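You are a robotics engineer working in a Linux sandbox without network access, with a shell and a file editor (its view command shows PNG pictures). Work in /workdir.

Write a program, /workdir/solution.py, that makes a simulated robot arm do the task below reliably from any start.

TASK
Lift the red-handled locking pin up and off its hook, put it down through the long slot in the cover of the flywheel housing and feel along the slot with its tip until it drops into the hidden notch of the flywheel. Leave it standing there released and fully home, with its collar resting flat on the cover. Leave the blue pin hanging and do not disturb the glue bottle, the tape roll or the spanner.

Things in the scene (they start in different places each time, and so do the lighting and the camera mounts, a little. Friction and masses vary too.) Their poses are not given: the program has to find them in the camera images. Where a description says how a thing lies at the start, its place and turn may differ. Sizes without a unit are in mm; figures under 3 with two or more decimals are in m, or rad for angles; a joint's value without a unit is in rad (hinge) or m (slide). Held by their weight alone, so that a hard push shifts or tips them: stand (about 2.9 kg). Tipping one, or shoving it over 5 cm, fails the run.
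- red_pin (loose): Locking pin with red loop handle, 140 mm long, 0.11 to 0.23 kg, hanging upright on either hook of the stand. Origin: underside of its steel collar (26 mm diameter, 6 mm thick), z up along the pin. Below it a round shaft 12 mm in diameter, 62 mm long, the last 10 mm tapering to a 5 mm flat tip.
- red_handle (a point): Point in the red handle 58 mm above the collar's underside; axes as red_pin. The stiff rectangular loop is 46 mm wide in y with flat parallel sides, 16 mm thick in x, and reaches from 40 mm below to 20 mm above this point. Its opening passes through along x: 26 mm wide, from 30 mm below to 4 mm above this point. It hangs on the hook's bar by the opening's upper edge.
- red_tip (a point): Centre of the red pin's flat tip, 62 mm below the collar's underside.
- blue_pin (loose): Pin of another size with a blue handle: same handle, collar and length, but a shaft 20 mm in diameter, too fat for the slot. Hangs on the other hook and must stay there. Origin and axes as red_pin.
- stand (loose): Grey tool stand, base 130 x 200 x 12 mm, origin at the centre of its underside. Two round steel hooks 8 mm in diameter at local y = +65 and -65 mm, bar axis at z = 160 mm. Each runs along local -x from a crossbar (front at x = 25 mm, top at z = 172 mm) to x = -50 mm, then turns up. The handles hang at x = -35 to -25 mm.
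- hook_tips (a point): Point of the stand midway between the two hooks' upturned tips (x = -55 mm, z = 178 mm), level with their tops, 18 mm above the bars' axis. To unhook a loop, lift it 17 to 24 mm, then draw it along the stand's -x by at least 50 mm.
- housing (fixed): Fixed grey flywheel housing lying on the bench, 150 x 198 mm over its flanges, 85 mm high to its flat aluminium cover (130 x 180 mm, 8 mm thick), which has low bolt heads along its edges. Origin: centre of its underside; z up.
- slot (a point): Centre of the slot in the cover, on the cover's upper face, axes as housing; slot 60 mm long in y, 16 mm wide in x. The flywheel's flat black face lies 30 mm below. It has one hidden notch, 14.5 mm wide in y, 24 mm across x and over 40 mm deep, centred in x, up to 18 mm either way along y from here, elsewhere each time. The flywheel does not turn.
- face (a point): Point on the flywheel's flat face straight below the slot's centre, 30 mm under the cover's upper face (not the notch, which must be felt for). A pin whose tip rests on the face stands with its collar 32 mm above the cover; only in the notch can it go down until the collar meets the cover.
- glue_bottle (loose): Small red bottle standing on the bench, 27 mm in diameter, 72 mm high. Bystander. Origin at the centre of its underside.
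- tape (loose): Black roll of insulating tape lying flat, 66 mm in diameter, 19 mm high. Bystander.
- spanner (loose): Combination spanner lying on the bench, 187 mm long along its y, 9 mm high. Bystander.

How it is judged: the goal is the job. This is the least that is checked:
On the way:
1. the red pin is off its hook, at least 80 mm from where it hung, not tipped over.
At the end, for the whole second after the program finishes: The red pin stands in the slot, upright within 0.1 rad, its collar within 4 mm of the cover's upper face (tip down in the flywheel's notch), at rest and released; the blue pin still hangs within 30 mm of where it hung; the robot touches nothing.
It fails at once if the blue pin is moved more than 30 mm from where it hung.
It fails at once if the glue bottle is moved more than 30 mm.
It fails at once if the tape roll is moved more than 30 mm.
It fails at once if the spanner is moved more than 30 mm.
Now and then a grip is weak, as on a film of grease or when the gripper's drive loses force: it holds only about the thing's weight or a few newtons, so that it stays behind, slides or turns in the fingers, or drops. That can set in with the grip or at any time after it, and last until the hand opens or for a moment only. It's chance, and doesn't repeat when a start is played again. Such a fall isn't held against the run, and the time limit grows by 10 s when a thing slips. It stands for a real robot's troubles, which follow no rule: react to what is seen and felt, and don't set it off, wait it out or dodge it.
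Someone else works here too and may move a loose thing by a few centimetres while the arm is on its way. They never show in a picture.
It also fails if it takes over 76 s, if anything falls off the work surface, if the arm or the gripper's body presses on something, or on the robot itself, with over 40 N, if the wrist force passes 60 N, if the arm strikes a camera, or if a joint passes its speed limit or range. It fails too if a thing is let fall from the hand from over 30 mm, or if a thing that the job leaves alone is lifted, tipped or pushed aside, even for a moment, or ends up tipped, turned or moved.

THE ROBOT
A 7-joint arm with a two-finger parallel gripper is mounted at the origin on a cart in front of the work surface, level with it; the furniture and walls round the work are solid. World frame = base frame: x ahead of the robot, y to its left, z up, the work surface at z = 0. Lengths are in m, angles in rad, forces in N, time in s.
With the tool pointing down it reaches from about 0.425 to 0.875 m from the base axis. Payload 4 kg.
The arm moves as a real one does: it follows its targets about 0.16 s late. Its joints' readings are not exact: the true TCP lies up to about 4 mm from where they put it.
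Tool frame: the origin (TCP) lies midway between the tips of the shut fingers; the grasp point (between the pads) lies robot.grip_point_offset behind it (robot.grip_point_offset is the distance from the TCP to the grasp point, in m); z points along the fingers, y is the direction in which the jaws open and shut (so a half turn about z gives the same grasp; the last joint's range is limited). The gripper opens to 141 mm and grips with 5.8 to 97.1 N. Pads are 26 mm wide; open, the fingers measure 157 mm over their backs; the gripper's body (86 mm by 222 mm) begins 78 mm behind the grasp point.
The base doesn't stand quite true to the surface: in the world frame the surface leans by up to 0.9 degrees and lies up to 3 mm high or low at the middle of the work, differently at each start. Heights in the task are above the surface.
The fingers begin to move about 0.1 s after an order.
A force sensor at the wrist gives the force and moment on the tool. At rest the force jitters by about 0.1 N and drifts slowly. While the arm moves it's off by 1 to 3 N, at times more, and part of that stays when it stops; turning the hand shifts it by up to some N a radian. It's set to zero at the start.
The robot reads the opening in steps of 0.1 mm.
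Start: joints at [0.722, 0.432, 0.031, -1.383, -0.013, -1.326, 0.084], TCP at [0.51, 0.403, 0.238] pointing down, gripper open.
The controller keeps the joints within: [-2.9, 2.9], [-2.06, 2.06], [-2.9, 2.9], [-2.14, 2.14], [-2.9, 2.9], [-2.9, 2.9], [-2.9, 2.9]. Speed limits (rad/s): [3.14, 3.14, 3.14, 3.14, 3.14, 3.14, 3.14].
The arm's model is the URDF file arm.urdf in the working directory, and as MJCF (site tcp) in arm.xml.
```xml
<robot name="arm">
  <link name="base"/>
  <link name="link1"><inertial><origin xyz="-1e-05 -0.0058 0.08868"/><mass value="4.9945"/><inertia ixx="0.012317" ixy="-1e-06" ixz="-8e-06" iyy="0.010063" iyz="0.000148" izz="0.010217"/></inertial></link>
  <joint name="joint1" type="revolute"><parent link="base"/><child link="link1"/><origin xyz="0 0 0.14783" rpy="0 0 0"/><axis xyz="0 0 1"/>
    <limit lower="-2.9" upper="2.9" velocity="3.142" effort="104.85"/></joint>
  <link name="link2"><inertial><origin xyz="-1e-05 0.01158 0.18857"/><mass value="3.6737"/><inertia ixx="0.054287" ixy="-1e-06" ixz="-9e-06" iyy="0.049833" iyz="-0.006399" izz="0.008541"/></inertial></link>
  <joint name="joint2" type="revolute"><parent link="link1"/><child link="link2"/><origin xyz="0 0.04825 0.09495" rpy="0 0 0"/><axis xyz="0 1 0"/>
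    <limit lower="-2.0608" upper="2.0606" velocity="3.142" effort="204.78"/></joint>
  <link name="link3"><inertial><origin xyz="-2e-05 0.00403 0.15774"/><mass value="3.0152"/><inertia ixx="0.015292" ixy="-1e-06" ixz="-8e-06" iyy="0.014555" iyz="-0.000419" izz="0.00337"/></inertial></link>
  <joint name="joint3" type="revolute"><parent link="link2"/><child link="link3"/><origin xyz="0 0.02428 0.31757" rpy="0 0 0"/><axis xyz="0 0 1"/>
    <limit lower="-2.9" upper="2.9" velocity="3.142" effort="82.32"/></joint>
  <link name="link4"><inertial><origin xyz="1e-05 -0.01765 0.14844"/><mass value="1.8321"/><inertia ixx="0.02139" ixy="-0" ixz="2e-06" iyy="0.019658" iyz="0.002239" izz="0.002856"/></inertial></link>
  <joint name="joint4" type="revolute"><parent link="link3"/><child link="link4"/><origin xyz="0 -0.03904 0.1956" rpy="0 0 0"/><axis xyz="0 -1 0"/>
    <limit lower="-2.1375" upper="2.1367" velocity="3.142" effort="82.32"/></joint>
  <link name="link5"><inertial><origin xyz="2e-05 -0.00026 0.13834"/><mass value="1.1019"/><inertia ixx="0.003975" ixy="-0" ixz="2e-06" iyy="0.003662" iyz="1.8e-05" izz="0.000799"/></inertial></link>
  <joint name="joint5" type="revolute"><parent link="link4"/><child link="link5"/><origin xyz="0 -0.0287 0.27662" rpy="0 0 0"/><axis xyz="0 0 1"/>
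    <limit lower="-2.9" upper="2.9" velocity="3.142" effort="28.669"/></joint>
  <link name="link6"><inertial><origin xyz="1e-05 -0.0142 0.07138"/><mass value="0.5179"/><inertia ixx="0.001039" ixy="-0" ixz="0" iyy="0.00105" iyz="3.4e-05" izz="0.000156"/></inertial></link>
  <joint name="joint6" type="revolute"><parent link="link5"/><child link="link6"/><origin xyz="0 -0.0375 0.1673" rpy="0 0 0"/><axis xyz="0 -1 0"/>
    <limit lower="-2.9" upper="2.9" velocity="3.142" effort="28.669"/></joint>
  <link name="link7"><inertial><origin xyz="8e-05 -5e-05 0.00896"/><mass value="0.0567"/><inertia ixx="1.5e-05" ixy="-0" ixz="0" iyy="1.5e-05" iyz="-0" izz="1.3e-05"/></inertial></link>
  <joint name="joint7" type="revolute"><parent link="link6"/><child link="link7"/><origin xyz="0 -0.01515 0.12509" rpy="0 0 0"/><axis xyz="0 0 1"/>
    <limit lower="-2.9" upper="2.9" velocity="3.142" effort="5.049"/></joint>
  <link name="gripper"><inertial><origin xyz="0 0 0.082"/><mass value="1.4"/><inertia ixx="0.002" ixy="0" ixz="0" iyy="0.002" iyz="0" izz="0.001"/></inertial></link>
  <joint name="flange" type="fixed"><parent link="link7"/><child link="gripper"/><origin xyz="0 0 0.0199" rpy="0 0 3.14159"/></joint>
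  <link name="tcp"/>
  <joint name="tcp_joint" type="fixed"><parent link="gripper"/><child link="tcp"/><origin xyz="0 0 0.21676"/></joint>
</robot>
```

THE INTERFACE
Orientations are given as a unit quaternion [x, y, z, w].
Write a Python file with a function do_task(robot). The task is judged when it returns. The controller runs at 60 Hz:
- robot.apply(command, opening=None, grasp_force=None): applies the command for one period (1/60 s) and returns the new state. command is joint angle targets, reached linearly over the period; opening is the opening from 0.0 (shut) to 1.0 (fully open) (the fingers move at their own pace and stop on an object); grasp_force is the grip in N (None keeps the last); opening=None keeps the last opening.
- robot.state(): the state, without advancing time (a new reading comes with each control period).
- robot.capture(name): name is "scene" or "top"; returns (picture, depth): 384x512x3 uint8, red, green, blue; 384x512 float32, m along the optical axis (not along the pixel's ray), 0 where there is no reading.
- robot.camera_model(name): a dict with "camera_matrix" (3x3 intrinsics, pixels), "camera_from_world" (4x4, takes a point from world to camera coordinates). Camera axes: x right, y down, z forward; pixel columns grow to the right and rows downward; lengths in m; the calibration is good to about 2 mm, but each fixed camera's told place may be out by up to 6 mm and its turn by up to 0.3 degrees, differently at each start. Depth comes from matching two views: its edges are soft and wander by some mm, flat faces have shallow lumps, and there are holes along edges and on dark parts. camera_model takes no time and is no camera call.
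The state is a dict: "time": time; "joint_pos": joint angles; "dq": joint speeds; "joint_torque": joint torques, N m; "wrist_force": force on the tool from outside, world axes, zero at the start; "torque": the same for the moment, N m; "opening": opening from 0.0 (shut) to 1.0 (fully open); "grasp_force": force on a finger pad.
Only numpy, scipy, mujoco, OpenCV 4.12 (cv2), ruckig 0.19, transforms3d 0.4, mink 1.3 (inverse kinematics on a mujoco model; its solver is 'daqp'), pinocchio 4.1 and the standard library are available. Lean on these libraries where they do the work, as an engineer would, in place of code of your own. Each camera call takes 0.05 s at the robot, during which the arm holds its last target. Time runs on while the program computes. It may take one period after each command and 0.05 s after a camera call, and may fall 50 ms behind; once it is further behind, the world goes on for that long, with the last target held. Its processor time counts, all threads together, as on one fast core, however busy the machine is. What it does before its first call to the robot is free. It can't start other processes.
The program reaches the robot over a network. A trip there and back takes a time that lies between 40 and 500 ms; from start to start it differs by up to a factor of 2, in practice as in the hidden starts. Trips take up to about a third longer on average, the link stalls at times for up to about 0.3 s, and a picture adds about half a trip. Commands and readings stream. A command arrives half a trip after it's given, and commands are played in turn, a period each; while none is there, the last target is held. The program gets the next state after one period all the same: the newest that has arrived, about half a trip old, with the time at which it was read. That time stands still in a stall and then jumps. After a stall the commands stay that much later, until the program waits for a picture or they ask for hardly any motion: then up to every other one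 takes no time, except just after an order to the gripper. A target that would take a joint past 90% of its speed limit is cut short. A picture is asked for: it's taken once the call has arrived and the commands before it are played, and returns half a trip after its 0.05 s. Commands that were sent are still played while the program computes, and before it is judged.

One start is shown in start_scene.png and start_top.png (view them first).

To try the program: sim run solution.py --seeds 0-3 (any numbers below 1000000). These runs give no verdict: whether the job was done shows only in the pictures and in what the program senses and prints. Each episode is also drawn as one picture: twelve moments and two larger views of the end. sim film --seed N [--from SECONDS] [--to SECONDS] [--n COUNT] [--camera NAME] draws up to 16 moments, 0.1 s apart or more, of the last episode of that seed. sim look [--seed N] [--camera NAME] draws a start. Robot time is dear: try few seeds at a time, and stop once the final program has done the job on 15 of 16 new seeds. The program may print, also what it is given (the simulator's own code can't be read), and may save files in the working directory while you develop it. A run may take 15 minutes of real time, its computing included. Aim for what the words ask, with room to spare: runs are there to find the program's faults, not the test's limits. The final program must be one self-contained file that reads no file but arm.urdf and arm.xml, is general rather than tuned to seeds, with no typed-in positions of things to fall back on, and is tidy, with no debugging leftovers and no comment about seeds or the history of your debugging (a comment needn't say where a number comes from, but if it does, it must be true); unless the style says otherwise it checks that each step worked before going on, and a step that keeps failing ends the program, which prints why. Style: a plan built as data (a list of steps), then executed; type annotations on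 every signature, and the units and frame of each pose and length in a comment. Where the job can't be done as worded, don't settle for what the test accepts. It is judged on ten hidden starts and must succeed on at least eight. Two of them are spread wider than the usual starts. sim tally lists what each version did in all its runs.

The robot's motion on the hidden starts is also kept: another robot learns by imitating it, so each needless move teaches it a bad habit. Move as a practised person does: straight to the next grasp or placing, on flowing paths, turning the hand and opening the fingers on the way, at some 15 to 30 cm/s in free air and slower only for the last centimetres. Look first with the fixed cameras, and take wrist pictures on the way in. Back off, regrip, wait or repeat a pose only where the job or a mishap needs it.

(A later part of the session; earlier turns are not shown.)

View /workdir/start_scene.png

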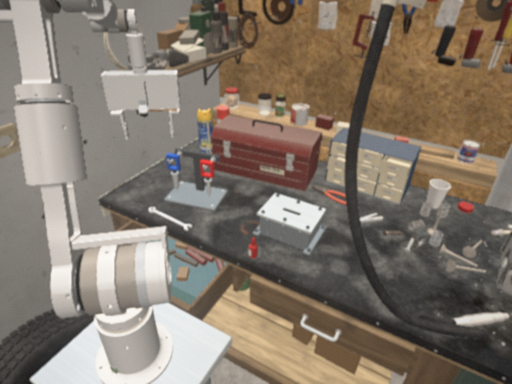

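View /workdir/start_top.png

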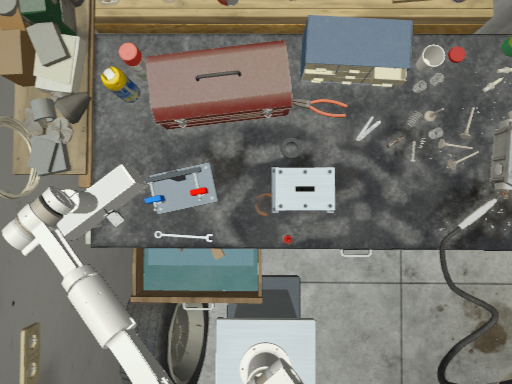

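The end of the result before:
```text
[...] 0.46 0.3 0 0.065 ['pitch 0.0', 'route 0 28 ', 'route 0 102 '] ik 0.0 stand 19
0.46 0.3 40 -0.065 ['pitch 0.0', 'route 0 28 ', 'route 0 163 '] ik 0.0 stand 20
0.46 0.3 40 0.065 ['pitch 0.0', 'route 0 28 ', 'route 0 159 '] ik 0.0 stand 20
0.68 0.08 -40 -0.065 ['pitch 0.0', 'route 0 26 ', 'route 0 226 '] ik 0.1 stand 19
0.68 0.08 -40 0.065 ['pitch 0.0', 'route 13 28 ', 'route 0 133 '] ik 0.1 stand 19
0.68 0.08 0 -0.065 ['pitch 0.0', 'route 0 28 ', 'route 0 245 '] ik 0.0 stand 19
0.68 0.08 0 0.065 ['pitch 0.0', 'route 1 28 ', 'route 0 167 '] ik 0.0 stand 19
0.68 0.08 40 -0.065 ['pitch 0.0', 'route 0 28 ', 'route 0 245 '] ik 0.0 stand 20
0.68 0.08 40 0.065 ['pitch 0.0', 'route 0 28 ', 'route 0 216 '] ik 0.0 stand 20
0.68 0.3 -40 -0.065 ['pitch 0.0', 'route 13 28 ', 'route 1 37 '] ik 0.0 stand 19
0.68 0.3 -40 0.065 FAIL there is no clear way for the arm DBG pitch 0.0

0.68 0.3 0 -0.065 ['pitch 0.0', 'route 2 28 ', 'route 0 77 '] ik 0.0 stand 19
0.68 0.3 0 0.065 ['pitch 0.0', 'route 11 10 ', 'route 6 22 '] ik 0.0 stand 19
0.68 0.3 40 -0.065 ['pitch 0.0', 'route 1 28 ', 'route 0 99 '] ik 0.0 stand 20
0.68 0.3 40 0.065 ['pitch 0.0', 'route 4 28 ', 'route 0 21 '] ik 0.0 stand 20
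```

```bash
cd /workdir; cat part1.py part2.py part3.py part4.py | grep -v DBG > solution.py; wc -l solution.py; awk 'length>120{print FILENAME": "FNR}' solution.py; sed -n '/-- motion/,$p' solution.py | head -420
```

```bash
cd /workdir; sed -n '/-- motion/,$p' solution.py | tail -n +421
```

```text
1321 solution.py
solution.py: 1114
# ------------------------------------------------------------------------------------ motion

PERIOD = 1 / 60
ACCELERATION = 0.9  # m/s^2
JERK = 5.5  # m/s^3
GRIP_FORCE = 50.0  # N
TURN_RADIUS = 0.2  # m: a turn of the hand is timed like a move of this length per rad
CLEARANCE = 0.035  # m that a route should keep between the robot and the furniture

HULL = (  # boxes round the robot: body in arm.xml, and x, y, z spans in its frame, m
    ("gripper", ((-0.027, 0.027), (-0.111, 0.111), (0.0, 0.128))),
    ("gripper", ((-0.062, 0.0), (-0.018, 0.018), (0.08, 0.13))),
    ("gripper", ((-0.03, 0.03), (-0.03, 0.03), (-0.145, 0.0))),
    ("link5", ((-0.034, 0.034), (-0.07, 0.052), (0.133, 0.201))),
    ("link5", ((-0.04, 0.04), (-0.04, 0.04), (-0.3, 0.133))),
)


@dataclass
class Leg:
    """A straight move of the tool."""

    goal: Pose
    speed: float  # m/s
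    overlap: float = 0.0  # s by which it starts before the last leg ends, rounding the corner


def glide(start: Pose, legs: Sequence[Leg], period: float = PERIOD) -> Iterator[Pose]:
    """Tool poses, one per period (s), along jerk-limited legs that flow into each other."""
    moves, previous, end, last_begin = [], start, 0.0, 0.0
    for leg in legs:
        offset = leg.goal[:3, 3] - previous[:3, 3]
        turn = Rotation.from_matrix(leg.goal[:3, :3] @ previous[:3, :3].T).as_rotvec()
        length = max(np.linalg.norm(offset), TURN_RADIUS * np.linalg.norm(turn), 1e-6)
        request, timing = ruckig.InputParameter(1), ruckig.Trajectory(1)
        request.current_position, request.target_position = [0.0], [length]
        request.max_velocity, request.max_acceleration, request.max_jerk = [leg.speed], [ACCELERATION], [JERK]
        ruckig.Ruckig(1).calculate(request, timing)
        last_begin = max(last_begin, end - leg.overlap)
        end = max(end, last_begin + timing.duration)
        moves.append((last_begin, timing, offset / length, turn / length))
        previous = leg.goal
    for time in np.arange(period, end + period, period):
        tool = start.copy()
        for begin, timing, offset, turn in moves:
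            done = timing.at_time(float(np.clip(time - begin, 0, timing.duration)))[0][0]
            tool[:3, 3] += done * offset
            tool[:3, :3] = pose(turn=done * turn)[:3, :3] @ tool[:3, :3]
        yield tool


class Chain:
    """A kinematic copy of the arm."""

    def __init__(self, model: mujoco.MjModel, joints: Array, gap: float) -> None:
        self.gap = gap  # between the fingers, m
        self.configuration = mink.Configuration(model, joints)
        self.reach_task = mink.FrameTask("tcp", "site", position_cost=1.0, orientation_cost=0.3)
        self.elbow_task = mink.PostureTask(model, cost=[0, 0, 0.02, 0, 0, 0, 0], gain=0.001)
        self.elbow_task.set_target(np.zeros(7))
        self.limits = [
            mink.ConfigurationLimit(model, min_distance_from_limits=0.05),
            mink.VelocityLimit(model, {f"joint{i}": 2.2 for i in range(1, 8)}),
        ]

    def copy(self) -> "Chain":
        return Chain(self.configuration.model, self.configuration.q, self.gap)

    @property
    def tool(self) -> Pose:
        return self.configuration.get_transform_frame_to_world("tcp", "site").as_matrix()

    def reach(self, tool: Pose, seconds: float) -> None:
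        """Move the joints towards a tool pose, as far as they can go in this time."""
        self.reach_task.set_target(mink.SE3.from_matrix(tool))
        tasks = [self.reach_task, self.elbow_task]
        speeds = mink.solve_ik(self.configuration, tasks, seconds, "daqp", damping=1e-5, limits=self.limits)
        self.configuration.integrate_inplace(speeds, seconds)

    def distances(self, points: Array) -> Array:
        """Distance (m) of each point (m, world) from the forearm and the hand."""
        half = self.gap / 2 + 0.008
        fingers = ("gripper", (FINGER[0], (-half, half), (0.128, 0.195)))  # without their tips
        squares = []
        for name, spans in (*HULL, fingers):
            body, (low, high) = self.configuration.data.body(name), np.transpose(spans)
            local = (points - body.xpos) @ body.xmat.reshape(3, 3)
            outside = local - np.clip(local, low, high)
            squares.append(np.einsum("ij,ij->i", outside, outside))
        return np.sqrt(np.min(squares, axis=0))

    def rehearse(self, legs: Sequence[Leg], obstacles: Array, radii: ArrayLike = 0.0) -> Optional[Array]:
        """Follow the legs past obstacle points (m, world) with these radii (m).

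        Returns the clearance (m) every 0.1 s, or None if the arm cannot follow the legs.
        """
        clearances = []
        for tool in glide(self.tool, legs, 0.1):
            self.reach(tool, 0.06)
            self.reach(tool, 0.02)
            error = relative(tool, self.tool) - np.eye(4)
            wrist_folded = abs(self.configuration.q[5]) > 2.15
            if abs(error[:3, 3]).max() > 0.003 or abs(error).max() > 0.02 or wrist_folded:
                return None
            clearances.append((self.distances(obstacles) - radii).min(initial=1.0))
            if clearances[-1] < 0.002:
                return None
        return np.array(clearances)


class Arm:
    """Streams tool poses to the robot and keeps its latest readings."""

    def __init__(self, robot: Any) -> None:
        model = mujoco.MjModel.from_xml_path("arm.xml")
        self.robot, self.state = robot, robot.state()
        self.commanded = Chain(model, self.state["joint_pos"], FULL_OPENING)
        self.measured = self.commanded.copy()
        self.target = self.tool  # the tool pose last ordered
        self.stride = np.zeros(3)  # m, world: how far the target moved in the last period
        self.forces = deque([self.state["wrist_force"]], maxlen=40)
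        self.gap = FULL_OPENING  # ordered opening, m

    @property
    def tool(self) -> Pose:
        """The tool's pose by the latest joint readings."""
        self.measured.configuration.update(self.state["joint_pos"])
        return self.measured.tool

    @property
    def force(self) -> Array:
        """Lightly smoothed force on the tool, N, world axes."""
        return np.mean(list(self.forces)[-3:], axis=0)

    def steady_force(self, seconds: float) -> Array:
        """Force on the tool over the last moments, without the jolts of moving; N, world axes."""
        return np.median(list(self.forces)[-round(seconds / PERIOD) :], axis=0)

    @property
    def opening(self) -> float:
        """Gap between the fingers, m."""
        return self.state["opening"] * FULL_OPENING

    def step(self, tool: Pose) -> None:
        """Order a tool pose for one period."""
        self.target, self.stride = tool, tool[:3, 3] - self.target[:3, 3]
        self.commanded.reach(tool, PERIOD)
        self.state = self.robot.apply(self.commanded.configuration.q, self.gap / FULL_OPENING, GRIP_FORCE)
        self.forces.append(self.state["wrist_force"])

    def move(self, legs: Sequence[Leg], watch: Optional[Callable[[], None]] = None) -> None:
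        """Follow the legs, calling `watch` each period; it raises Failure to break off."""
        for tool in glide(self.target, legs):
            self.step(tool)
            if watch:
                watch()

    def hold(self, seconds: float, until: Optional[Callable[[], bool]] = None) -> bool:
        """Keep the last target for at most this long; True as soon as `until` holds."""
        for _ in range(round(seconds / PERIOD)):
            if until and until():
                return True
            self.step(self.target)
        return False

    def brake(self) -> None:
        """Run out a move that was broken off."""
        while np.linalg.norm(self.stride) > 2e-4:
            self.step(pose(0.8 * self.stride) @ self.target)

    def obstacles(self, views: Sequence[View], above: float) -> Array:
        """Thinned points (m, world) of all that is seen above a height (m), the robot excepted."""
        points = np.vstack([view.cloud() for view in views])
        points = points[points[:, 2] > above]
        cells = np.floor(points / 0.015).astype(int) @ (1, 1000, 1000_000)
        _, first, counts = np.unique(cells, return_index=True, return_counts=True)
        points = points[first[counts > 2]]
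        points = points[np.hypot(*points[:, :2].T) > REACH[0]]
        return points[self.commanded.distances(points) > 0.018]

    def best_route(self, routes: Sequence[list[Leg]], obstacles: Array) -> list[Leg]:
        """Of routes listed from direct to roundabout, the quickest that keeps clear of obstacles."""
        best, best_cost = None, np.inf
        for legs in routes:
            clearances = self.commanded.copy().rehearse(legs, obstacles)
            if clearances is None:
                continue
            wanted = np.minimum(CLEARANCE, clearances[0] + 0.002 * (np.arange(len(clearances)) - 1))
            crowding = (np.maximum(wanted / clearances - 1, 0) ** 2).sum()
            cost = 0.1 * len(clearances) + crowding
            if cost < best_cost:
                best, best_cost = legs, cost
            if crowding < 0.1:
                break
        if best is None:
            raise Failure("there is no clear way for the arm")
        return best


# --------------------------------------------------------------------------- state of the job

GRASP_HEIGHT = 0.044  # m up the pin from its collar
TOP_BAR_HEIGHT = 0.064  # m up the pin: where the loop can be gripped across its thickness
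FINGER_ROOM = 0.034  # m by which the open jaws are wider than the handle
HOVER = 0.066  # m back along the tool from a grasp: the fingertips clear the handle
LIFT = 0.021  # m up: centres the loop's opening on the hook's upturned end
DRAWN_X = -0.088  # m, stand frame: the loop is clear of the hook
CARRY_HEIGHT, ENTRY_HEIGHT = 0.045, 0.022  # m, tip above the cover
SAFE_HEIGHT = 0.30  # m, world: a tool this high takes the pin over everything on the bench
BOTTLE_HEIGHT = 0.072  # m above the bench
SWEEP_START, SWEEP_END = 0.018, 0.023  # m along the slot from its centre
FEEL_FORCE = 4.0  # N on the flywheel's face
IN_NOTCH = -FACE_DEPTH - 0.012  # m, slot frame: a tip this low is in the notch
TIP_PLAY = 0.0045  # m that the flat tip travels from the notch's edge to its middle
DONE = "done"


@dataclass
class Job:
    """What is known about the scene. Poses are in the world frame, m, unless noted."""

    arm: Arm
    first_views: dict[str, View] = field(default_factory=dict)
    furniture: Array = field(default_factory=lambda: np.zeros((0, 3)))  # points above the things
    clutter: Array = field(default_factory=lambda: np.zeros((0, 3)))  # points on everything
    bench: Pose = field(default_factory=pose)
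    stand: Pose = field(default_factory=pose)
    hook: Array = field(default_factory=lambda: np.zeros(3))  # hanging pin's origin, stand frame
    slot: Pose = field(default_factory=pose)  # centre of the slot on the cover, z straight up
    pin: Pose = field(default_factory=pose)  # where the pin was last seen
    grip: Pose = field(default_factory=pose)  # the tool in the pin's frame
    twist: float = 0.0  # rad: the pin's heading in the slot's frame while it is put in
    sweep: float = 1.0  # direction along the slot's y in which to feel
    tare: Array = field(default_factory=lambda: np.zeros(3))  # N, world: force with the pin free

    def look(self, name: str) -> View:
        """A new picture, with the camera's corrected mount."""
        view = View(self.first_views[name].camera, *self.arm.robot.capture(name))
        self.arm.state = self.arm.robot.state()
        return view

    def hanging_pin(self) -> Pose:
        """Pose of the pin on its hook."""
        return pose(carry_points(self.stand, self.hook), (0, 0, yaw_of(self.stand)))

    def on_hook(self, pin: Pose) -> bool:
        """Whether a pin at this pose has its loop round its hook."""
        x, y, z = handle_of(relative(self.stand, pin))
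        return HOOK_END[0][0] - HANDLE_THICKNESS / 2 < x < CROSSBAR_X and abs(y - self.hook[1]) < 0.02 and z > 0.12

    def grip_at(self, pitch: float = 0.0, roll: float = 0.0) -> Pose:
        """Tool in the pin's frame: turned by `roll` about the pin, leaning by `pitch` (rad)."""
        height = GRASP_HEIGHT if abs(np.cos(roll)) > 0.7 else TOP_BAR_HEIGHT
        pads = pose((0, 0, height), (0, 0, roll)) @ pose(turn=(0, pitch, 0)) @ pose(turn=(np.pi, 0, 0))
        return pads @ shift(z=self.arm.robot.grip_point_offset)

    @property
    def width(self) -> float:
        """Size of the handle between the jaws in the chosen grip, m."""
        return HANDLE_WIDTH if abs(self.grip[1, 1]) > 0.7 else HANDLE_THICKNESS

    def tool_for(self, tip: ArrayLike) -> Pose:
        """Tool pose that holds the pin upright with its tip here (m, slot frame)."""
        return self.slot @ pose(tip, (0, 0, self.twist)) @ shift(z=SHAFT_LENGTH) @ self.grip

    def tip_for(self, tool: Pose) -> Array:
        """The held pin's tip (m, slot frame) for a tool pose."""
        return carry_points(relative(self.slot, tool @ np.linalg.inv(self.grip)), (0, 0, -SHAFT_LENGTH))

    @property
    def tip(self) -> Array:
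        """The held pin's tip by the joint readings, m, slot frame."""
        return self.tip_for(self.arm.tool)

    @property
    def touch(self) -> Array:
        """Contact force on the pin, N, slot axes."""
        return (self.arm.force - self.tare) @ self.slot[:3, :3]

    def watch_grip(self) -> None:
        """Break off if the fingers have shut on nothing."""
        if self.arm.opening < self.width - 0.006:
            raise Failure("the pin has left the fingers", "search")

    def watch_force(self, limit: float, resume: str) -> None:
        """Break off, and stop pressing, if the contact force passes `limit` (N)."""
        if np.linalg.norm(self.arm.steady_force(0.08) - self.tare) > limit:
            self.arm.move([Leg(self.arm.tool, 0.3)])
            raise Failure("the hand met something on its way", resume)

    def watch_carry(self) -> None:
        """Break off if the carried pin is lost or catches on something."""
        self.watch_grip()
        self.watch_force(8.0, "free")


def fit_hanging_pin(job: Job, views: Sequence[View], along: float) -> tuple[Array, float]:
    """Where the red pin hangs (m, stand frame), if up to `along` (m) from job.hook; and the misfit."""
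    guess = job.hanging_pin()
    hook_end = carry_points(job.stand @ shift(y=np.copysign(HOOK_Y, job.hook[1])), corners(HOOK_END))
    patches = [HandlePatch(view, handle_of(guess), hook_end) for view in views]
    patches = [patch for patch in patches if patch.red_pixels > 25] or patches
    seen, misfit = fit_pin(patches, guess, (along, 0.002, 0.0005, 0, 0, 0))
    return relative(job.stand, seen)[:3, 3], misfit


def follow_stand(job: Job) -> None:
    """Look whether the stand, or the pin on it, has been moved, and note where to."""
    views = [job.look("scene")]
    stand, agreeing = fit_stand(views, job.stand)
    if agreeing < 60 or moved_apart(stand, job.stand):
        both = views + [job.look("top")]
        spotted = spot_stand(both, job.bench)
        guesses = [stand] + ([spotted[0]] if spotted else [])
        stand, agreeing = max((fit_stand(both, guess) for guess in guesses), key=lambda fit: fit[1])
        if agreeing < 40:
            raise Failure("the stand cannot be made out", "approach")
        if moved_apart(stand, job.stand):
            job.stand = stand
    hook, misfit = fit_hanging_pin(job, views, 0.015)
    if misfit < 0.15 and abs(hook[0] - job.hook[0]) > 0.008:
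        job.hook = hook


def moved_apart(one: Pose, other: Pose) -> bool:
    """Whether two poses of an upright thing differ by more than the cameras' scatter."""
    change = relative(one, other)
    return bool(np.linalg.norm(change[:3, 3]) > 0.003 or abs(yaw_of(change)) > 0.04)


def see_held_pin(job: Job) -> bool:
    """Look at the pin in the fingers. If it has slid or turned, correct job.grip and say so."""
    hand_leans = job.arm.target[2, 2] > -0.85
    views = [job.look(name) for name in (("top", "scene") if hand_leans else ("scene",))]
    job.watch_grip()
    tool = job.arm.tool
    job.pin = believed = tool @ np.linalg.inv(job.grip)
    patches = [HandlePatch(v, handle_of(believed), nearer_finger(tool, job.width, v.camera)) for v in views]
    patches = [patch for patch in patches if patch.red_pixels > 25]
    if not patches:
        return False
    jaws = np.round(abs(job.grip[:3, 1]))  # the pin's axis about which it can turn in the fingers
    spread = (0.002, 0.002, 0.02, *(0.2 * jaws))
    fits = [fit_pin(patches, believed, spread)]
    if fits[0][1] > 0.15:
        guesses = [
            believed @ pose((0, 0, GRASP_HEIGHT), lean * jaws) @ shift(z=along - GRASP_HEIGHT)
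            for along, lean in product(np.linspace(-0.04, 0.04, 9), np.linspace(-0.9, 0.9, 7))
        ]
        fits += [fit_pin(patches, g, spread) for g in sorted(guesses, key=lambda g: pin_misfit(patches, g))[:3]]
    seen, misfit = min(fits, key=lambda fit: fit[1])
    change = relative(believed, seen)
    along = handle_of(change)[2] - HANDLE_MIDDLE
    turned = change[2, 2] < np.cos(0.15)
    if misfit > min(0.2, 0.6 * pin_misfit(patches, believed)) or not (turned or abs(along) > 0.0065):
        return False
    change = pose(-change[:3, 3] * jaws) @ change if turned else shift(z=along)
    job.pin, job.grip = believed @ change, relative(change, job.grip)
    return True


def sink(job: Job, floor: float, firm: Callable[[float], float], aim_y: Optional[float] = None) -> bool:
    """Lower the tip towards height `floor`, giving way sideways; True if it lands on something.

    `firm` gives, for a tip height, the force (N) that counts as a landing. The tip also moves
    over to `aim_y`. Heights and `aim_y` in m, slot frame.
    """
    heights = (-0.060, -0.054, -0.040, -0.034, -0.028, -0.020, -0.010, -0.004, 0.003, 0.012)
    speeds = (0.012, 0.040, 0.040, 0.014, 0.012, 0.050, 0.050, 0.022, 0.022, 0.080)  # m/s: slow at each level
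    goal, speed = job.tip_for(job.arm.target), 0.0
    sidestep = 0.0 if aim_y is None else aim_y - goal[1]
    for _ in range(round(6.0 / PERIOD)):
        tip, touch = job.tip, job.touch
        job.watch_grip()
        if touch[2] > firm(tip[2]):
            for goal[2] in np.linspace(goal[2], tip[2] - 0.0005, 4)[1:]:
                job.arm.step(job.tool_for(goal))
            return True
        if tip[2] < floor:
            return False
        if tip[2] > 0.005 and np.linalg.norm(touch) < 3.0:
            job.tare = job.arm.steady_force(0.4)
        speed = min(np.interp(goal[2], heights, speeds), max(speed, 0.01) + ACCELERATION * PERIOD)
        if tip[2] - goal[2] < 0.003 + 0.3 * speed:  # never far ahead of the last reading
            goal[2] -= speed * PERIOD
        stride = np.clip(sidestep, -0.0005, 0.0005)
        sidestep -= stride
        goal[1] += stride
        goal[:2] += 0.003 * PERIOD * (touch[:2] - np.clip(touch[:2], -0.8, 0.8))
        job.arm.step(job.tool_for(goal))
    raise Failure("the pin does not go down", "search")


def slide(job: Job) -> Array:
    """Draw the tip along the face, pressing lightly; returns where it lost it (m, slot frame)."""
    goal, edge = job.tip_for(job.arm.target), job.tip
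    face, speed, turns = edge[2], 0.0, 0
    for tick in range(round(14.0 / PERIOD)):
        tip, touch = job.tip, job.touch
        job.watch_grip()
        face += np.clip(tip[2] - face, -0.002 * PERIOD, 0.002 * PERIOD)
        if touch[2] > 1.8:
            edge = np.array([tip[0], tip[1], face])
        if (touch[2] < 1.2 and tick > 10) or tip[2] < face - 0.0025:
            return edge
        at_end = job.sweep * tip[1] > SWEEP_END + 0.005 * turns
        if at_end or -job.sweep * touch[1] > 2.5 + 0.7 * touch[2]:
            job.sweep, speed, turns = -job.sweep, -speed, turns + 1
            if turns > 2:
                break
        speed = min(0.016, speed + 0.1 * PERIOD)
        goal[0] += 0.002 * PERIOD * (touch[0] - np.clip(touch[0], -1.0, 1.0))
        goal[1] += job.sweep * speed * PERIOD
        goal[2] += 0.3 * (tip[2] + 0.00015 * (touch[2] - FEEL_FORCE) - goal[2])
        job.arm.step(job.tool_for(goal))
    raise Failure("no notch was felt along the slot", "search")


def close_on_handle(job: Job, speed: float) -> None:
    """Move in round the handle at `speed` (m/s) and shut the fingers on its flat sides."""
```

```text
    arm = job.arm
    job.tare = arm.steady_force(0.65)
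    arm.move([Leg(job.pin @ job.grip, speed)], lambda: job.watch_force(10.0, "search"))
    arm.gap = 0.0
    arm.hold(1.2, until=lambda: arm.state["grasp_force"] > 0.5 * GRIP_FORCE or arm.opening < job.width + 0.0005)
    arm.hold(0.05)
    if not arm.hold(0.4, until=lambda: abs(arm.opening - job.width) < 0.002):
        raise Failure("the fingers did not shut on the handle", "search")


def let_go(job: Job) -> None:
    """Open the fingers and wait until they are off the handle."""
    job.arm.gap = job.width + FINGER_ROOM
    if not job.arm.hold(2.0, until=lambda: job.arm.opening > job.width + 0.004):
        raise Failure("the fingers do not open")


def to_slot(job: Job, start: Pose) -> list[Leg]:
    """Legs from a tool pose at carrying height to just over the nearer end of the slot."""
    end = np.copysign(SWEEP_START, job.tip_for(start)[1])
    return [
        Leg(job.tool_for((0, end, CARRY_HEIGHT)), 0.28, overlap=0.4),
        Leg(job.tool_for((0, end, ENTRY_HEIGHT)), 0.1, overlap=0.35),
    ]


def carry_route(job: Job, raised: Pose, back: float = 0.0, aside: float = 0.0) -> list[Leg]:
    """Legs from the tool pose `raised` off the hook, up, and round the stand's corners to the slot.

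    The pin goes `back` and `aside` (m, along the stand's -x and y) before it rises.
    """
    start = relative(job.stand, raised @ np.linalg.inv(job.grip))[:2, 3]
    goal = relative(job.stand, job.slot)[:2, 3]
    rise = CARRY_HEIGHT - job.tip_for(raised)[2]

    def over(place: Array, height: float) -> Pose:
        """Tool pose with the pin at `place` (m, stand frame), `height` (m) higher than now."""
        return shift(*(job.stand[:2, :2] @ (place - start)), height) @ raised

    here = np.array([DRAWN_X - back, start[1]])
    legs = [Leg(over(here, 0.0), 0.15)]
    if aside:
        here = here + (0, np.copysign(aside, goal[1]))
        legs.append(Leg(over(here, 0.0), 0.2, overlap=0.28))
    legs.append(Leg(over(here, rise), 0.25, overlap=0.28))
    for corner_x in (DRAWN_X - 0.005, 0.07):
        if (abs(np.linspace(here, goal, 100)) < (0.082, 0.125)).all(1).any():
            here = np.array([corner_x, np.copysign(0.14, goal[1])])
            legs.append(Leg(over(here, rise), 0.25, overlap=0.4))
    return legs + to_slot(job, legs[-1].goal)


def choose_grip(job: Job) -> None:
    """Set job.grip for the hanging pin: straight down, or leaning if the way runs near the base."""
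    for pitch in (0.0, 0.1, 0.2, 0.3, 0.4):
        job.grip = job.grip_at(pitch)
        raised = job.pin @ shift(z=LIFT) @ job.grip
        legs = [Leg(job.pin @ job.grip, 0.28), Leg(raised, 0.1), *carry_route(job, raised, back=0.01)]
        legs.append(Leg(job.tool_for((0, 0, -SHAFT_LENGTH)), 0.2))
        if job.arm.commanded.copy().rehearse(legs, np.zeros((0, 3))) is not None:
            return
    raise Failure("the pin or the slot is out of reach")


# ------------------------------------------------------------------------------------- steps


def survey(job: Job) -> None:
    """Find the stand, the red pin and the slot with the fixed cameras."""
    robot = job.arm.robot
    for name in ("top", "scene"):
        model = robot.camera_model(name)
        job.first_views[name] = View(Camera(model["camera_matrix"], model["camera_from_world"]), *robot.capture(name))
    views = list(job.first_views.values())
    spotted = spot_stand(views, pose())
    if spotted is None:
        raise Failure("no stand with the red pin on it is in sight", "survey")
    frames = adjust(views, job.arm.tool, spotted[0], spot_housing(views[0]))
    job.bench, job.stand = frames["bench"], frames["stand"]
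    job.slot = pose(carry_points(frames["housing"], (0, 0, COVER_TOP)), (0, 0, yaw_of(frames["housing"])))
    job.furniture = job.arm.obstacles(views, above=0.25)
    job.hook = np.array([HANG_X, spotted[1], HANG_Z])
    job.hook, misfit = fit_hanging_pin(job, views, 0.006)
    if misfit > 0.3:
        raise Failure("the red handle does not show on its hook", "survey")


def approach(job: Job) -> None:
    """Bring the open fingers up to the hanging handle and check that it is still there.

    They come from above, or along the hook where furniture leaves no room overhead.
    """
    job.pin, job.twist = job.hanging_pin(), 0.0
    choose_grip(job)
    job.arm.gap = job.width + FINGER_ROOM

    def near(back: float, up: float, aside: float = 0.0) -> Pose:
        """Tool pose offset from the grasp; m along the pin's -x, z and y."""
        return job.pin @ shift(-back, aside, up) @ job.grip

    routes = [[Leg(near(0, HOVER), 0.28)]]
    for ready, back in product(((0, HOVER), (0.04, 0.03), (0.04, 0.0)), (0.06, 0.11, 0.16)):
        routes.append([Leg(near(back, HOVER), 0.28), Leg(near(*ready), 0.2, overlap=0.3)])
    for back in (0.11, 0.16):
        dip = [Leg(near(back, HOVER), 0.28), Leg(near(back, 0.0), 0.2, overlap=0.4)]
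        routes.append(dip + [Leg(near(0.04, 0.0), 0.2, overlap=0.35)])
    for aside in np.copysign((0.07, 0.14), relative(job.pin, job.slot)[1, 3]):
        dip = [Leg(near(0.12, HOVER, aside), 0.28), Leg(near(0.08, 0.0, aside), 0.2, overlap=0.4)]
        routes.append(dip + [Leg(near(0.06, 0.0), 0.2, overlap=0.35)])
    job.arm.move(job.arm.best_route([legs + [Leg(near(0, 0), 0.13)] for legs in routes], job.furniture)[:-1])
    follow_stand(job)
    if moved_apart(job.hanging_pin(), job.pin):
        raise Failure("the pin has been moved", "approach")


def grasp(job: Job) -> None:
    """Take hold of the hanging pin."""
    close_on_handle(job, 0.13)


def lift(job: Job) -> None:
    """Raise the loop off the hook's bar and check that the pin came along."""
    arm, hanging, grip = job.arm, job.pin, job.grip
    raised = hanging @ shift(x=0.001, z=LIFT) @ job.grip
    arm.move([Leg(raised, 0.1)], lambda: job.watch_force(20.0, "search"))
    arm.hold(0.6, until=lambda: arm.tool[2, 3] > raised[2, 3] - 0.008)
    if see_held_pin(job) and job.pin[2, 3] < hanging[2, 3] + LIFT - 0.005:
        risen = max(job.pin[2, 3] - hanging[2, 3], 0.0)
        arm.move([Leg(shift(z=-risen) @ raised, 0.08)])
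        let_go(job)
        job.pin, job.grip = hanging, grip
        raise Failure("the pin stayed behind on its hook", "grasp")


def carry(job: Job) -> None:
    """Draw the loop off the hook and carry the pin to the slot."""
    detours = ((0, 0), (0, 0.04), (0.04, 0), (0, 0.08), (0.08, 0), (0.04, 0.08), (0, 0.14), (0.12, 0.06))
    routes = [carry_route(job, job.arm.target, *detour) for detour in detours]
    route = job.arm.best_route(routes, job.furniture)
    job.tare = job.arm.state["wrist_force"]
    job.arm.move(route, job.watch_carry)


def lower(job: Job) -> None:
    """Check the pin in the hand, then put its tip through the slot until it meets the flywheel."""
    arm = job.arm
    entry = job.tip_for(arm.target)
    job.sweep = -np.sign(entry[1])
    arm.hold(0.15)
    if see_held_pin(job):
        clear = shift(z=max(entry[2] - job.tip[2], 0.0)) @ arm.target
        arm.move([Leg(clear, 0.15), Leg(job.tool_for(entry), 0.15, overlap=0.3)], job.watch_grip)
        arm.hold(0.25)
    job.tare = arm.state["wrist_force"]
    for across in (0.0, 0.008, -0.008, 0.016, -0.016, 0.024, -0.024):  # m, slot x
        if across:
            above = job.tool_for((across, entry[1] / 2, job.tip[2] + 0.005))
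            arm.move([Leg(shift(z=0.005) @ arm.target, 0.05), Leg(above, 0.06, overlap=0.05)])
            arm.hold(0.15)
        landed = sink(job, IN_NOTCH, lambda height: 6.0 if height > -0.022 else 2.2)
        stopped_early = job.tip[2] > -FACE_DEPTH / 2
        if stopped_early or (not landed and job.touch[2] > 1.5):
            see_held_pin(job)
        if job.tip[2] < -FACE_DEPTH / 2:
            return
    raise Failure("the tip does not find the slot")


def feel(job: Job) -> None:
    """Feel along the slot until the tip drops into the notch."""
    for _ in range(15):
        if job.tip[2] < IN_NOTCH:
            return
        edge = slide(job)
        job.grip = shift(z=edge[2] + FACE_DEPTH) @ job.grip  # the face tells where the tip truly is
        landed = sink(job, IN_NOTCH, lambda z: 2.5 if z > -FACE_DEPTH - 0.0012 else 10.0, edge[1] + job.sweep * TIP_PLAY)
        if not landed and job.touch[2] > 1.8:
            see_held_pin(job)
    raise Failure("the tip does not drop into the notch", "search")


def seat(job: Job) -> None:
    """Push the pin down until its collar meets the cover; look if that is not plainly felt."""
    nearly = 0.005 - SHAFT_LENGTH
    landed = sink(job, -SHAFT_LENGTH - 0.006, lambda height: 3.5 if height < nearly else 12.0)
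    job.pin = job.arm.tool @ np.linalg.inv(job.grip)
    if not landed or job.tip[2] > nearly:
        slipped = see_held_pin(job)
        if job.tip[2] > nearly + 0.003:
            raise Failure("the collar is not down on the cover", "feel" if slipped else "search")


def release(job: Job) -> None:
    """Let go and draw the hand off the handle."""
    let_go(job)
    reach = relative(job.arm.target, job.pin @ shift(z=HANDLE_TOP))[2, 3]
    job.arm.move([Leg(job.arm.target @ shift(z=min(reach - 0.035, -HOVER)), 0.2)])


def confirm(job: Job) -> None:
    """See that the free pin stands with its collar on the cover, unless it is out of sight."""
    job.arm.hold(0.1)
    home = job.slot @ planar(0, relative(job.slot, job.pin)[1, 3], job.twist)
    patch = HandlePatch(job.look("scene"), handle_of(home))
    fits = [fit_pin([patch], home @ shift(z=up), (0.001, 0.004, 0.01, 0, 0, 0.1)) for up in (0.0, 0.03)]
    seen, misfit = min(fits, key=lambda fit: fit[1])
    if patch.red_pixels > 40 and (misfit > 0.4 or relative(home, seen)[2, 3] > 0.01):
        raise Failure("the pin does not look home", "search")


# ---------------------------------------------------------------------- steps after a mishap


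def free(job: Job) -> None:
    """The carried pin has caught on something: leave it on its hook, or lift it clear."""
    arm = job.arm
    see_held_pin(job)
    if job.on_hook(job.pin):
        back = job.hook[0] - handle_of(relative(job.stand, job.pin))[0]
        arm.move([Leg(pose(back * job.stand[:3, 0]) @ arm.target, 0.05)])
        raise Failure("the loop caught on the hook", "search")
    clear = shift(z=max(CARRY_HEIGHT - job.tip[2], 0.01)) @ arm.target
    arm.move(arm.best_route([[Leg(clear, 0.1)] + to_slot(job, clear)], job.furniture), job.watch_grip)


def clutter_round_pin(job: Job, views: Sequence[View]) -> Array:
    """Points (m, world) on everything but the loose pin, with the thin things that depth misses."""
    rods = [  # ends, m, stand frame: crossbar, post, hooks and blue pin
        ((CROSSBAR_X, -0.08, CROSSBAR_Z), (CROSSBAR_X, 0.08, CROSSBAR_Z)),
        ((CROSSBAR_X, 0, 0), (CROSSBAR_X, 0, CROSSBAR_Z)),
        *(((HOOK_END[0][0], y, HOOK_END[2][1]), (CROSSBAR_X, y, CROSSBAR_Z)) for y in (-HOOK_Y, HOOK_Y)),
        *(((HANG_X, y, 0.04), (HANG_X, y, HANG_Z + HANDLE_TOP)) for y in np.array(LOOP[1]) - job.hook[1]),
    ]
    thin = [carry_points(job.stand, np.linspace(*ends, 12)) for ends in rods]
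    for blob in views[0].red_blobs():  # the glue bottle
        if np.linalg.norm(blob.centre - handle_of(job.pin)) > 0.04:
            thin.append(np.linspace((*blob.centre[:2], 0), (*blob.centre[:2], BOTTLE_HEIGHT), 6))
    points = job.arm.obstacles(views, above=-0.02)
    on_pin = (abs(carry_points(np.linalg.inv(job.pin), points) - (0, 0, 0.008)) < (0.022, 0.034, 0.082)).all(1)
    far_bench = (points[:, 2] < 0.025) & (np.linalg.norm(points - handle_of(job.pin), axis=1) > 0.2)
    return np.vstack([points[~on_pin & ~far_bench], *thin])


def search(job: Job) -> Optional[str]:
    """Open the hand and find the pin. Returns the step to go on with, unless it must be fetched."""
    arm = job.arm
    arm.brake()
    let_go(job)
    arm.hold(0.4)
    view = job.look("scene")
    if fit_hanging_pin(job, [view], 0.015)[1] < 0.35:
        return "approach"

    # Swing the arm out of the top camera's way, away from where the pin most likely is.
    before = job.first_views["scene"].red_mask
    fresh = [blob for blob in view.red_blobs() if sample(before, blob.pixels, order=0).mean() < 0.3]
    likely = max(fresh, key=lambda blob: len(blob.pixels)).centre if fresh else arm.target[:3, 3]
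    heading = np.arctan2(likely[1], likely[0])
    exits = [arm.target @ shift(z=-HOVER), pose(-0.12 * job.stand[:3, 0]) @ arm.target, arm.target]
    if arm.target[2, 3] > SAFE_HEIGHT - HOVER / 2:
        exits.reverse()
    routes = []
    for swing, clear in product(sorted((heading - 0.55, heading + 0.55), key=abs), exits):
        aside = planar(0, 0, swing) @ pose((0.52, 0, SAFE_HEIGHT), (np.pi, 0, 0))
        routes.append([Leg(clear, 0.2), Leg(aside, 0.28, overlap=0.25)])
    arm.move(arm.best_route(routes, job.furniture))
    arm.hold(0.25)
    views = [job.look(name) for name in job.first_views]
    pin = spot_loose_pin(views, list(job.first_views.values()))
    if pin is None:
        raise Failure("the red pin is nowhere to be seen", "search")
    if job.on_hook(pin):
        job.hook[0] = handle_of(relative(job.stand, pin))[0]
        return "approach"
    job.pin = pin
    job.clutter = clutter_round_pin(job, views)
    in_slot = relative(job.slot, pin)
    if (abs(in_slot[:3, 3]) < (0.012, 0.03, 0.008)).all() and in_slot[2, 2] > np.cos(0.15):
        return DONE
    return None


def plan_fetch(job: Job) -> tuple[list[Leg], list[Leg]]:
    """Choose job.grip and job.twist so that the arm can both take the loose pin and seat it.

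    Returns the legs up to the pin, and those from the grasp to the slot.
    """
    pin, clutter = job.pin, job.clutter
    radii = np.interp(clutter[:, 2], (0.02, 0.08, 0.25), (0.0, 0.006, 0.02))
    in_slot = (abs(carry_points(relative(job.slot, pin), (0, 0, -0.055)) + (0, 0, 0.03)) < (0.02, 0.05, 0.03)).all()
    way_out = 0.07 * (pin[:3, 2] if in_slot else np.array([0, 0, 1.0]))
    underside = -np.inf if in_slot else carry_points(pin, corners(LOOP))[:, 2].min()

    def aloft(tool: Pose) -> Pose:
        return shift(z=max(SAFE_HEIGHT - tool[2, 3], 0)) @ tool

    pitches, rolls = np.radians((0, 25, 45, 60, 75, 90)), np.radians((0, 180, 90, -90))
    for pitch, sign, roll in product(pitches, (1, -1), rolls):
        tool = pin @ job.grip_at(sign * pitch, roll)
        if tool[2, 2] > -0.6 or (abs(tool[2, 1]) > 0.5 and not in_slot):
            continue
        fingertips = tool[2, 3] - FINGER[0][1] * abs(tool[2, 0]) - 0.04 * abs(tool[2, 1])
        tool = shift(z=np.clip(underside + 0.002 - fingertips, 0, 0.01)) @ tool
        job.grip = relative(pin, tool)
        ready = tool @ shift(z=-HOVER) if in_slot else shift(z=0.025) @ tool @ shift(z=-0.025)
        inward = [Leg(aloft(ready), 0.25), Leg(ready, 0.2, overlap=0.35)]
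        at_pin = job.arm.commanded.copy()
        at_pin.gap = job.width + FINGER_ROOM
        if at_pin.rehearse(inward + [Leg(tool, 0.1)], clutter, radii) is None:
            continue
        drawn = pose(way_out) @ tool
        for twist in np.radians((0, 180, 30, -30, 150, -150, 60, -60, 120, -120, 90, -90)):
            job.twist = twist - roll
            arrival = to_slot(job, drawn)
            outward = [
                Leg(drawn, 0.12),
                Leg(aloft(drawn), 0.25, overlap=0.25),
                Leg(aloft(arrival[0].goal), 0.2, overlap=0.3),
                *arrival,
            ]
            home = job.tool_for((0, 0, -SHAFT_LENGTH))
            finish = [Leg(home, 0.2), Leg(home @ shift(z=-HOVER), 0.2)]
            if at_pin.copy().rehearse(outward + finish, clutter, radii) is not None:
                return inward, outward
    raise Failure("the pin lies where the arm cannot take it and stand it up")


def fetch(job: Job) -> None:
    """Pick up the loose pin, turn it upright and bring it over the slot."""
    inward, outward = plan_fetch(job)
    job.arm.gap = job.width + FINGER_ROOM
    job.arm.move(inward)
    close_on_handle(job, 0.04)
    job.arm.move(outward, job.watch_grip)


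# -------------------------------------------------------------------------------------- plan


@dataclass(frozen=True)
class Step:
    name: str
    action: Callable[[Job], Optional[str]]  # raises Failure if it did not work
    then: str  # the step that follows, unless the action names another
    tries: int = 4


PLAN = [
    Step("survey", survey, then="approach"),
    Step("approach", approach, then="grasp"),
    Step("grasp", grasp, then="lift"),
    Step("lift", lift, then="carry"),
    Step("carry", carry, then="lower"),
    Step("lower", lower, then="feel"),
    Step("feel", feel, then="seat"),
    Step("seat", seat, then="release"),
    Step("release", release, then="confirm"),
    Step("confirm", confirm, then=DONE),
    # Reached only after a mishap.
    Step("free", free, then="lower"),
    Step("search", search, then="fetch", tries=2),
    Step("fetch", fetch, then="lower"),
]


def do_task(robot: Any) -> None:
    """Execute PLAN. A step that keeps failing ends the job, with the reason printed."""
    job = Job(Arm(robot))
    steps = {step.name: step for step in PLAN}
    failures = dict.fromkeys(steps, 0)
    name = PLAN[0].name
    while name != DONE:
        step = steps[name]
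        try:
            name = step.action(job) or step.then
        except Failure as failure:
            failures[name] += 1
            if failure.resume is None or failures[name] >= step.tries:
                print(f"Giving up at step '{name}': {failure}.")
                return
            print(f"Step '{name}': {failure}; going on with '{failure.resume}'.")
            name = failure.resume
    print("The pin is home in the notch and released.")
```

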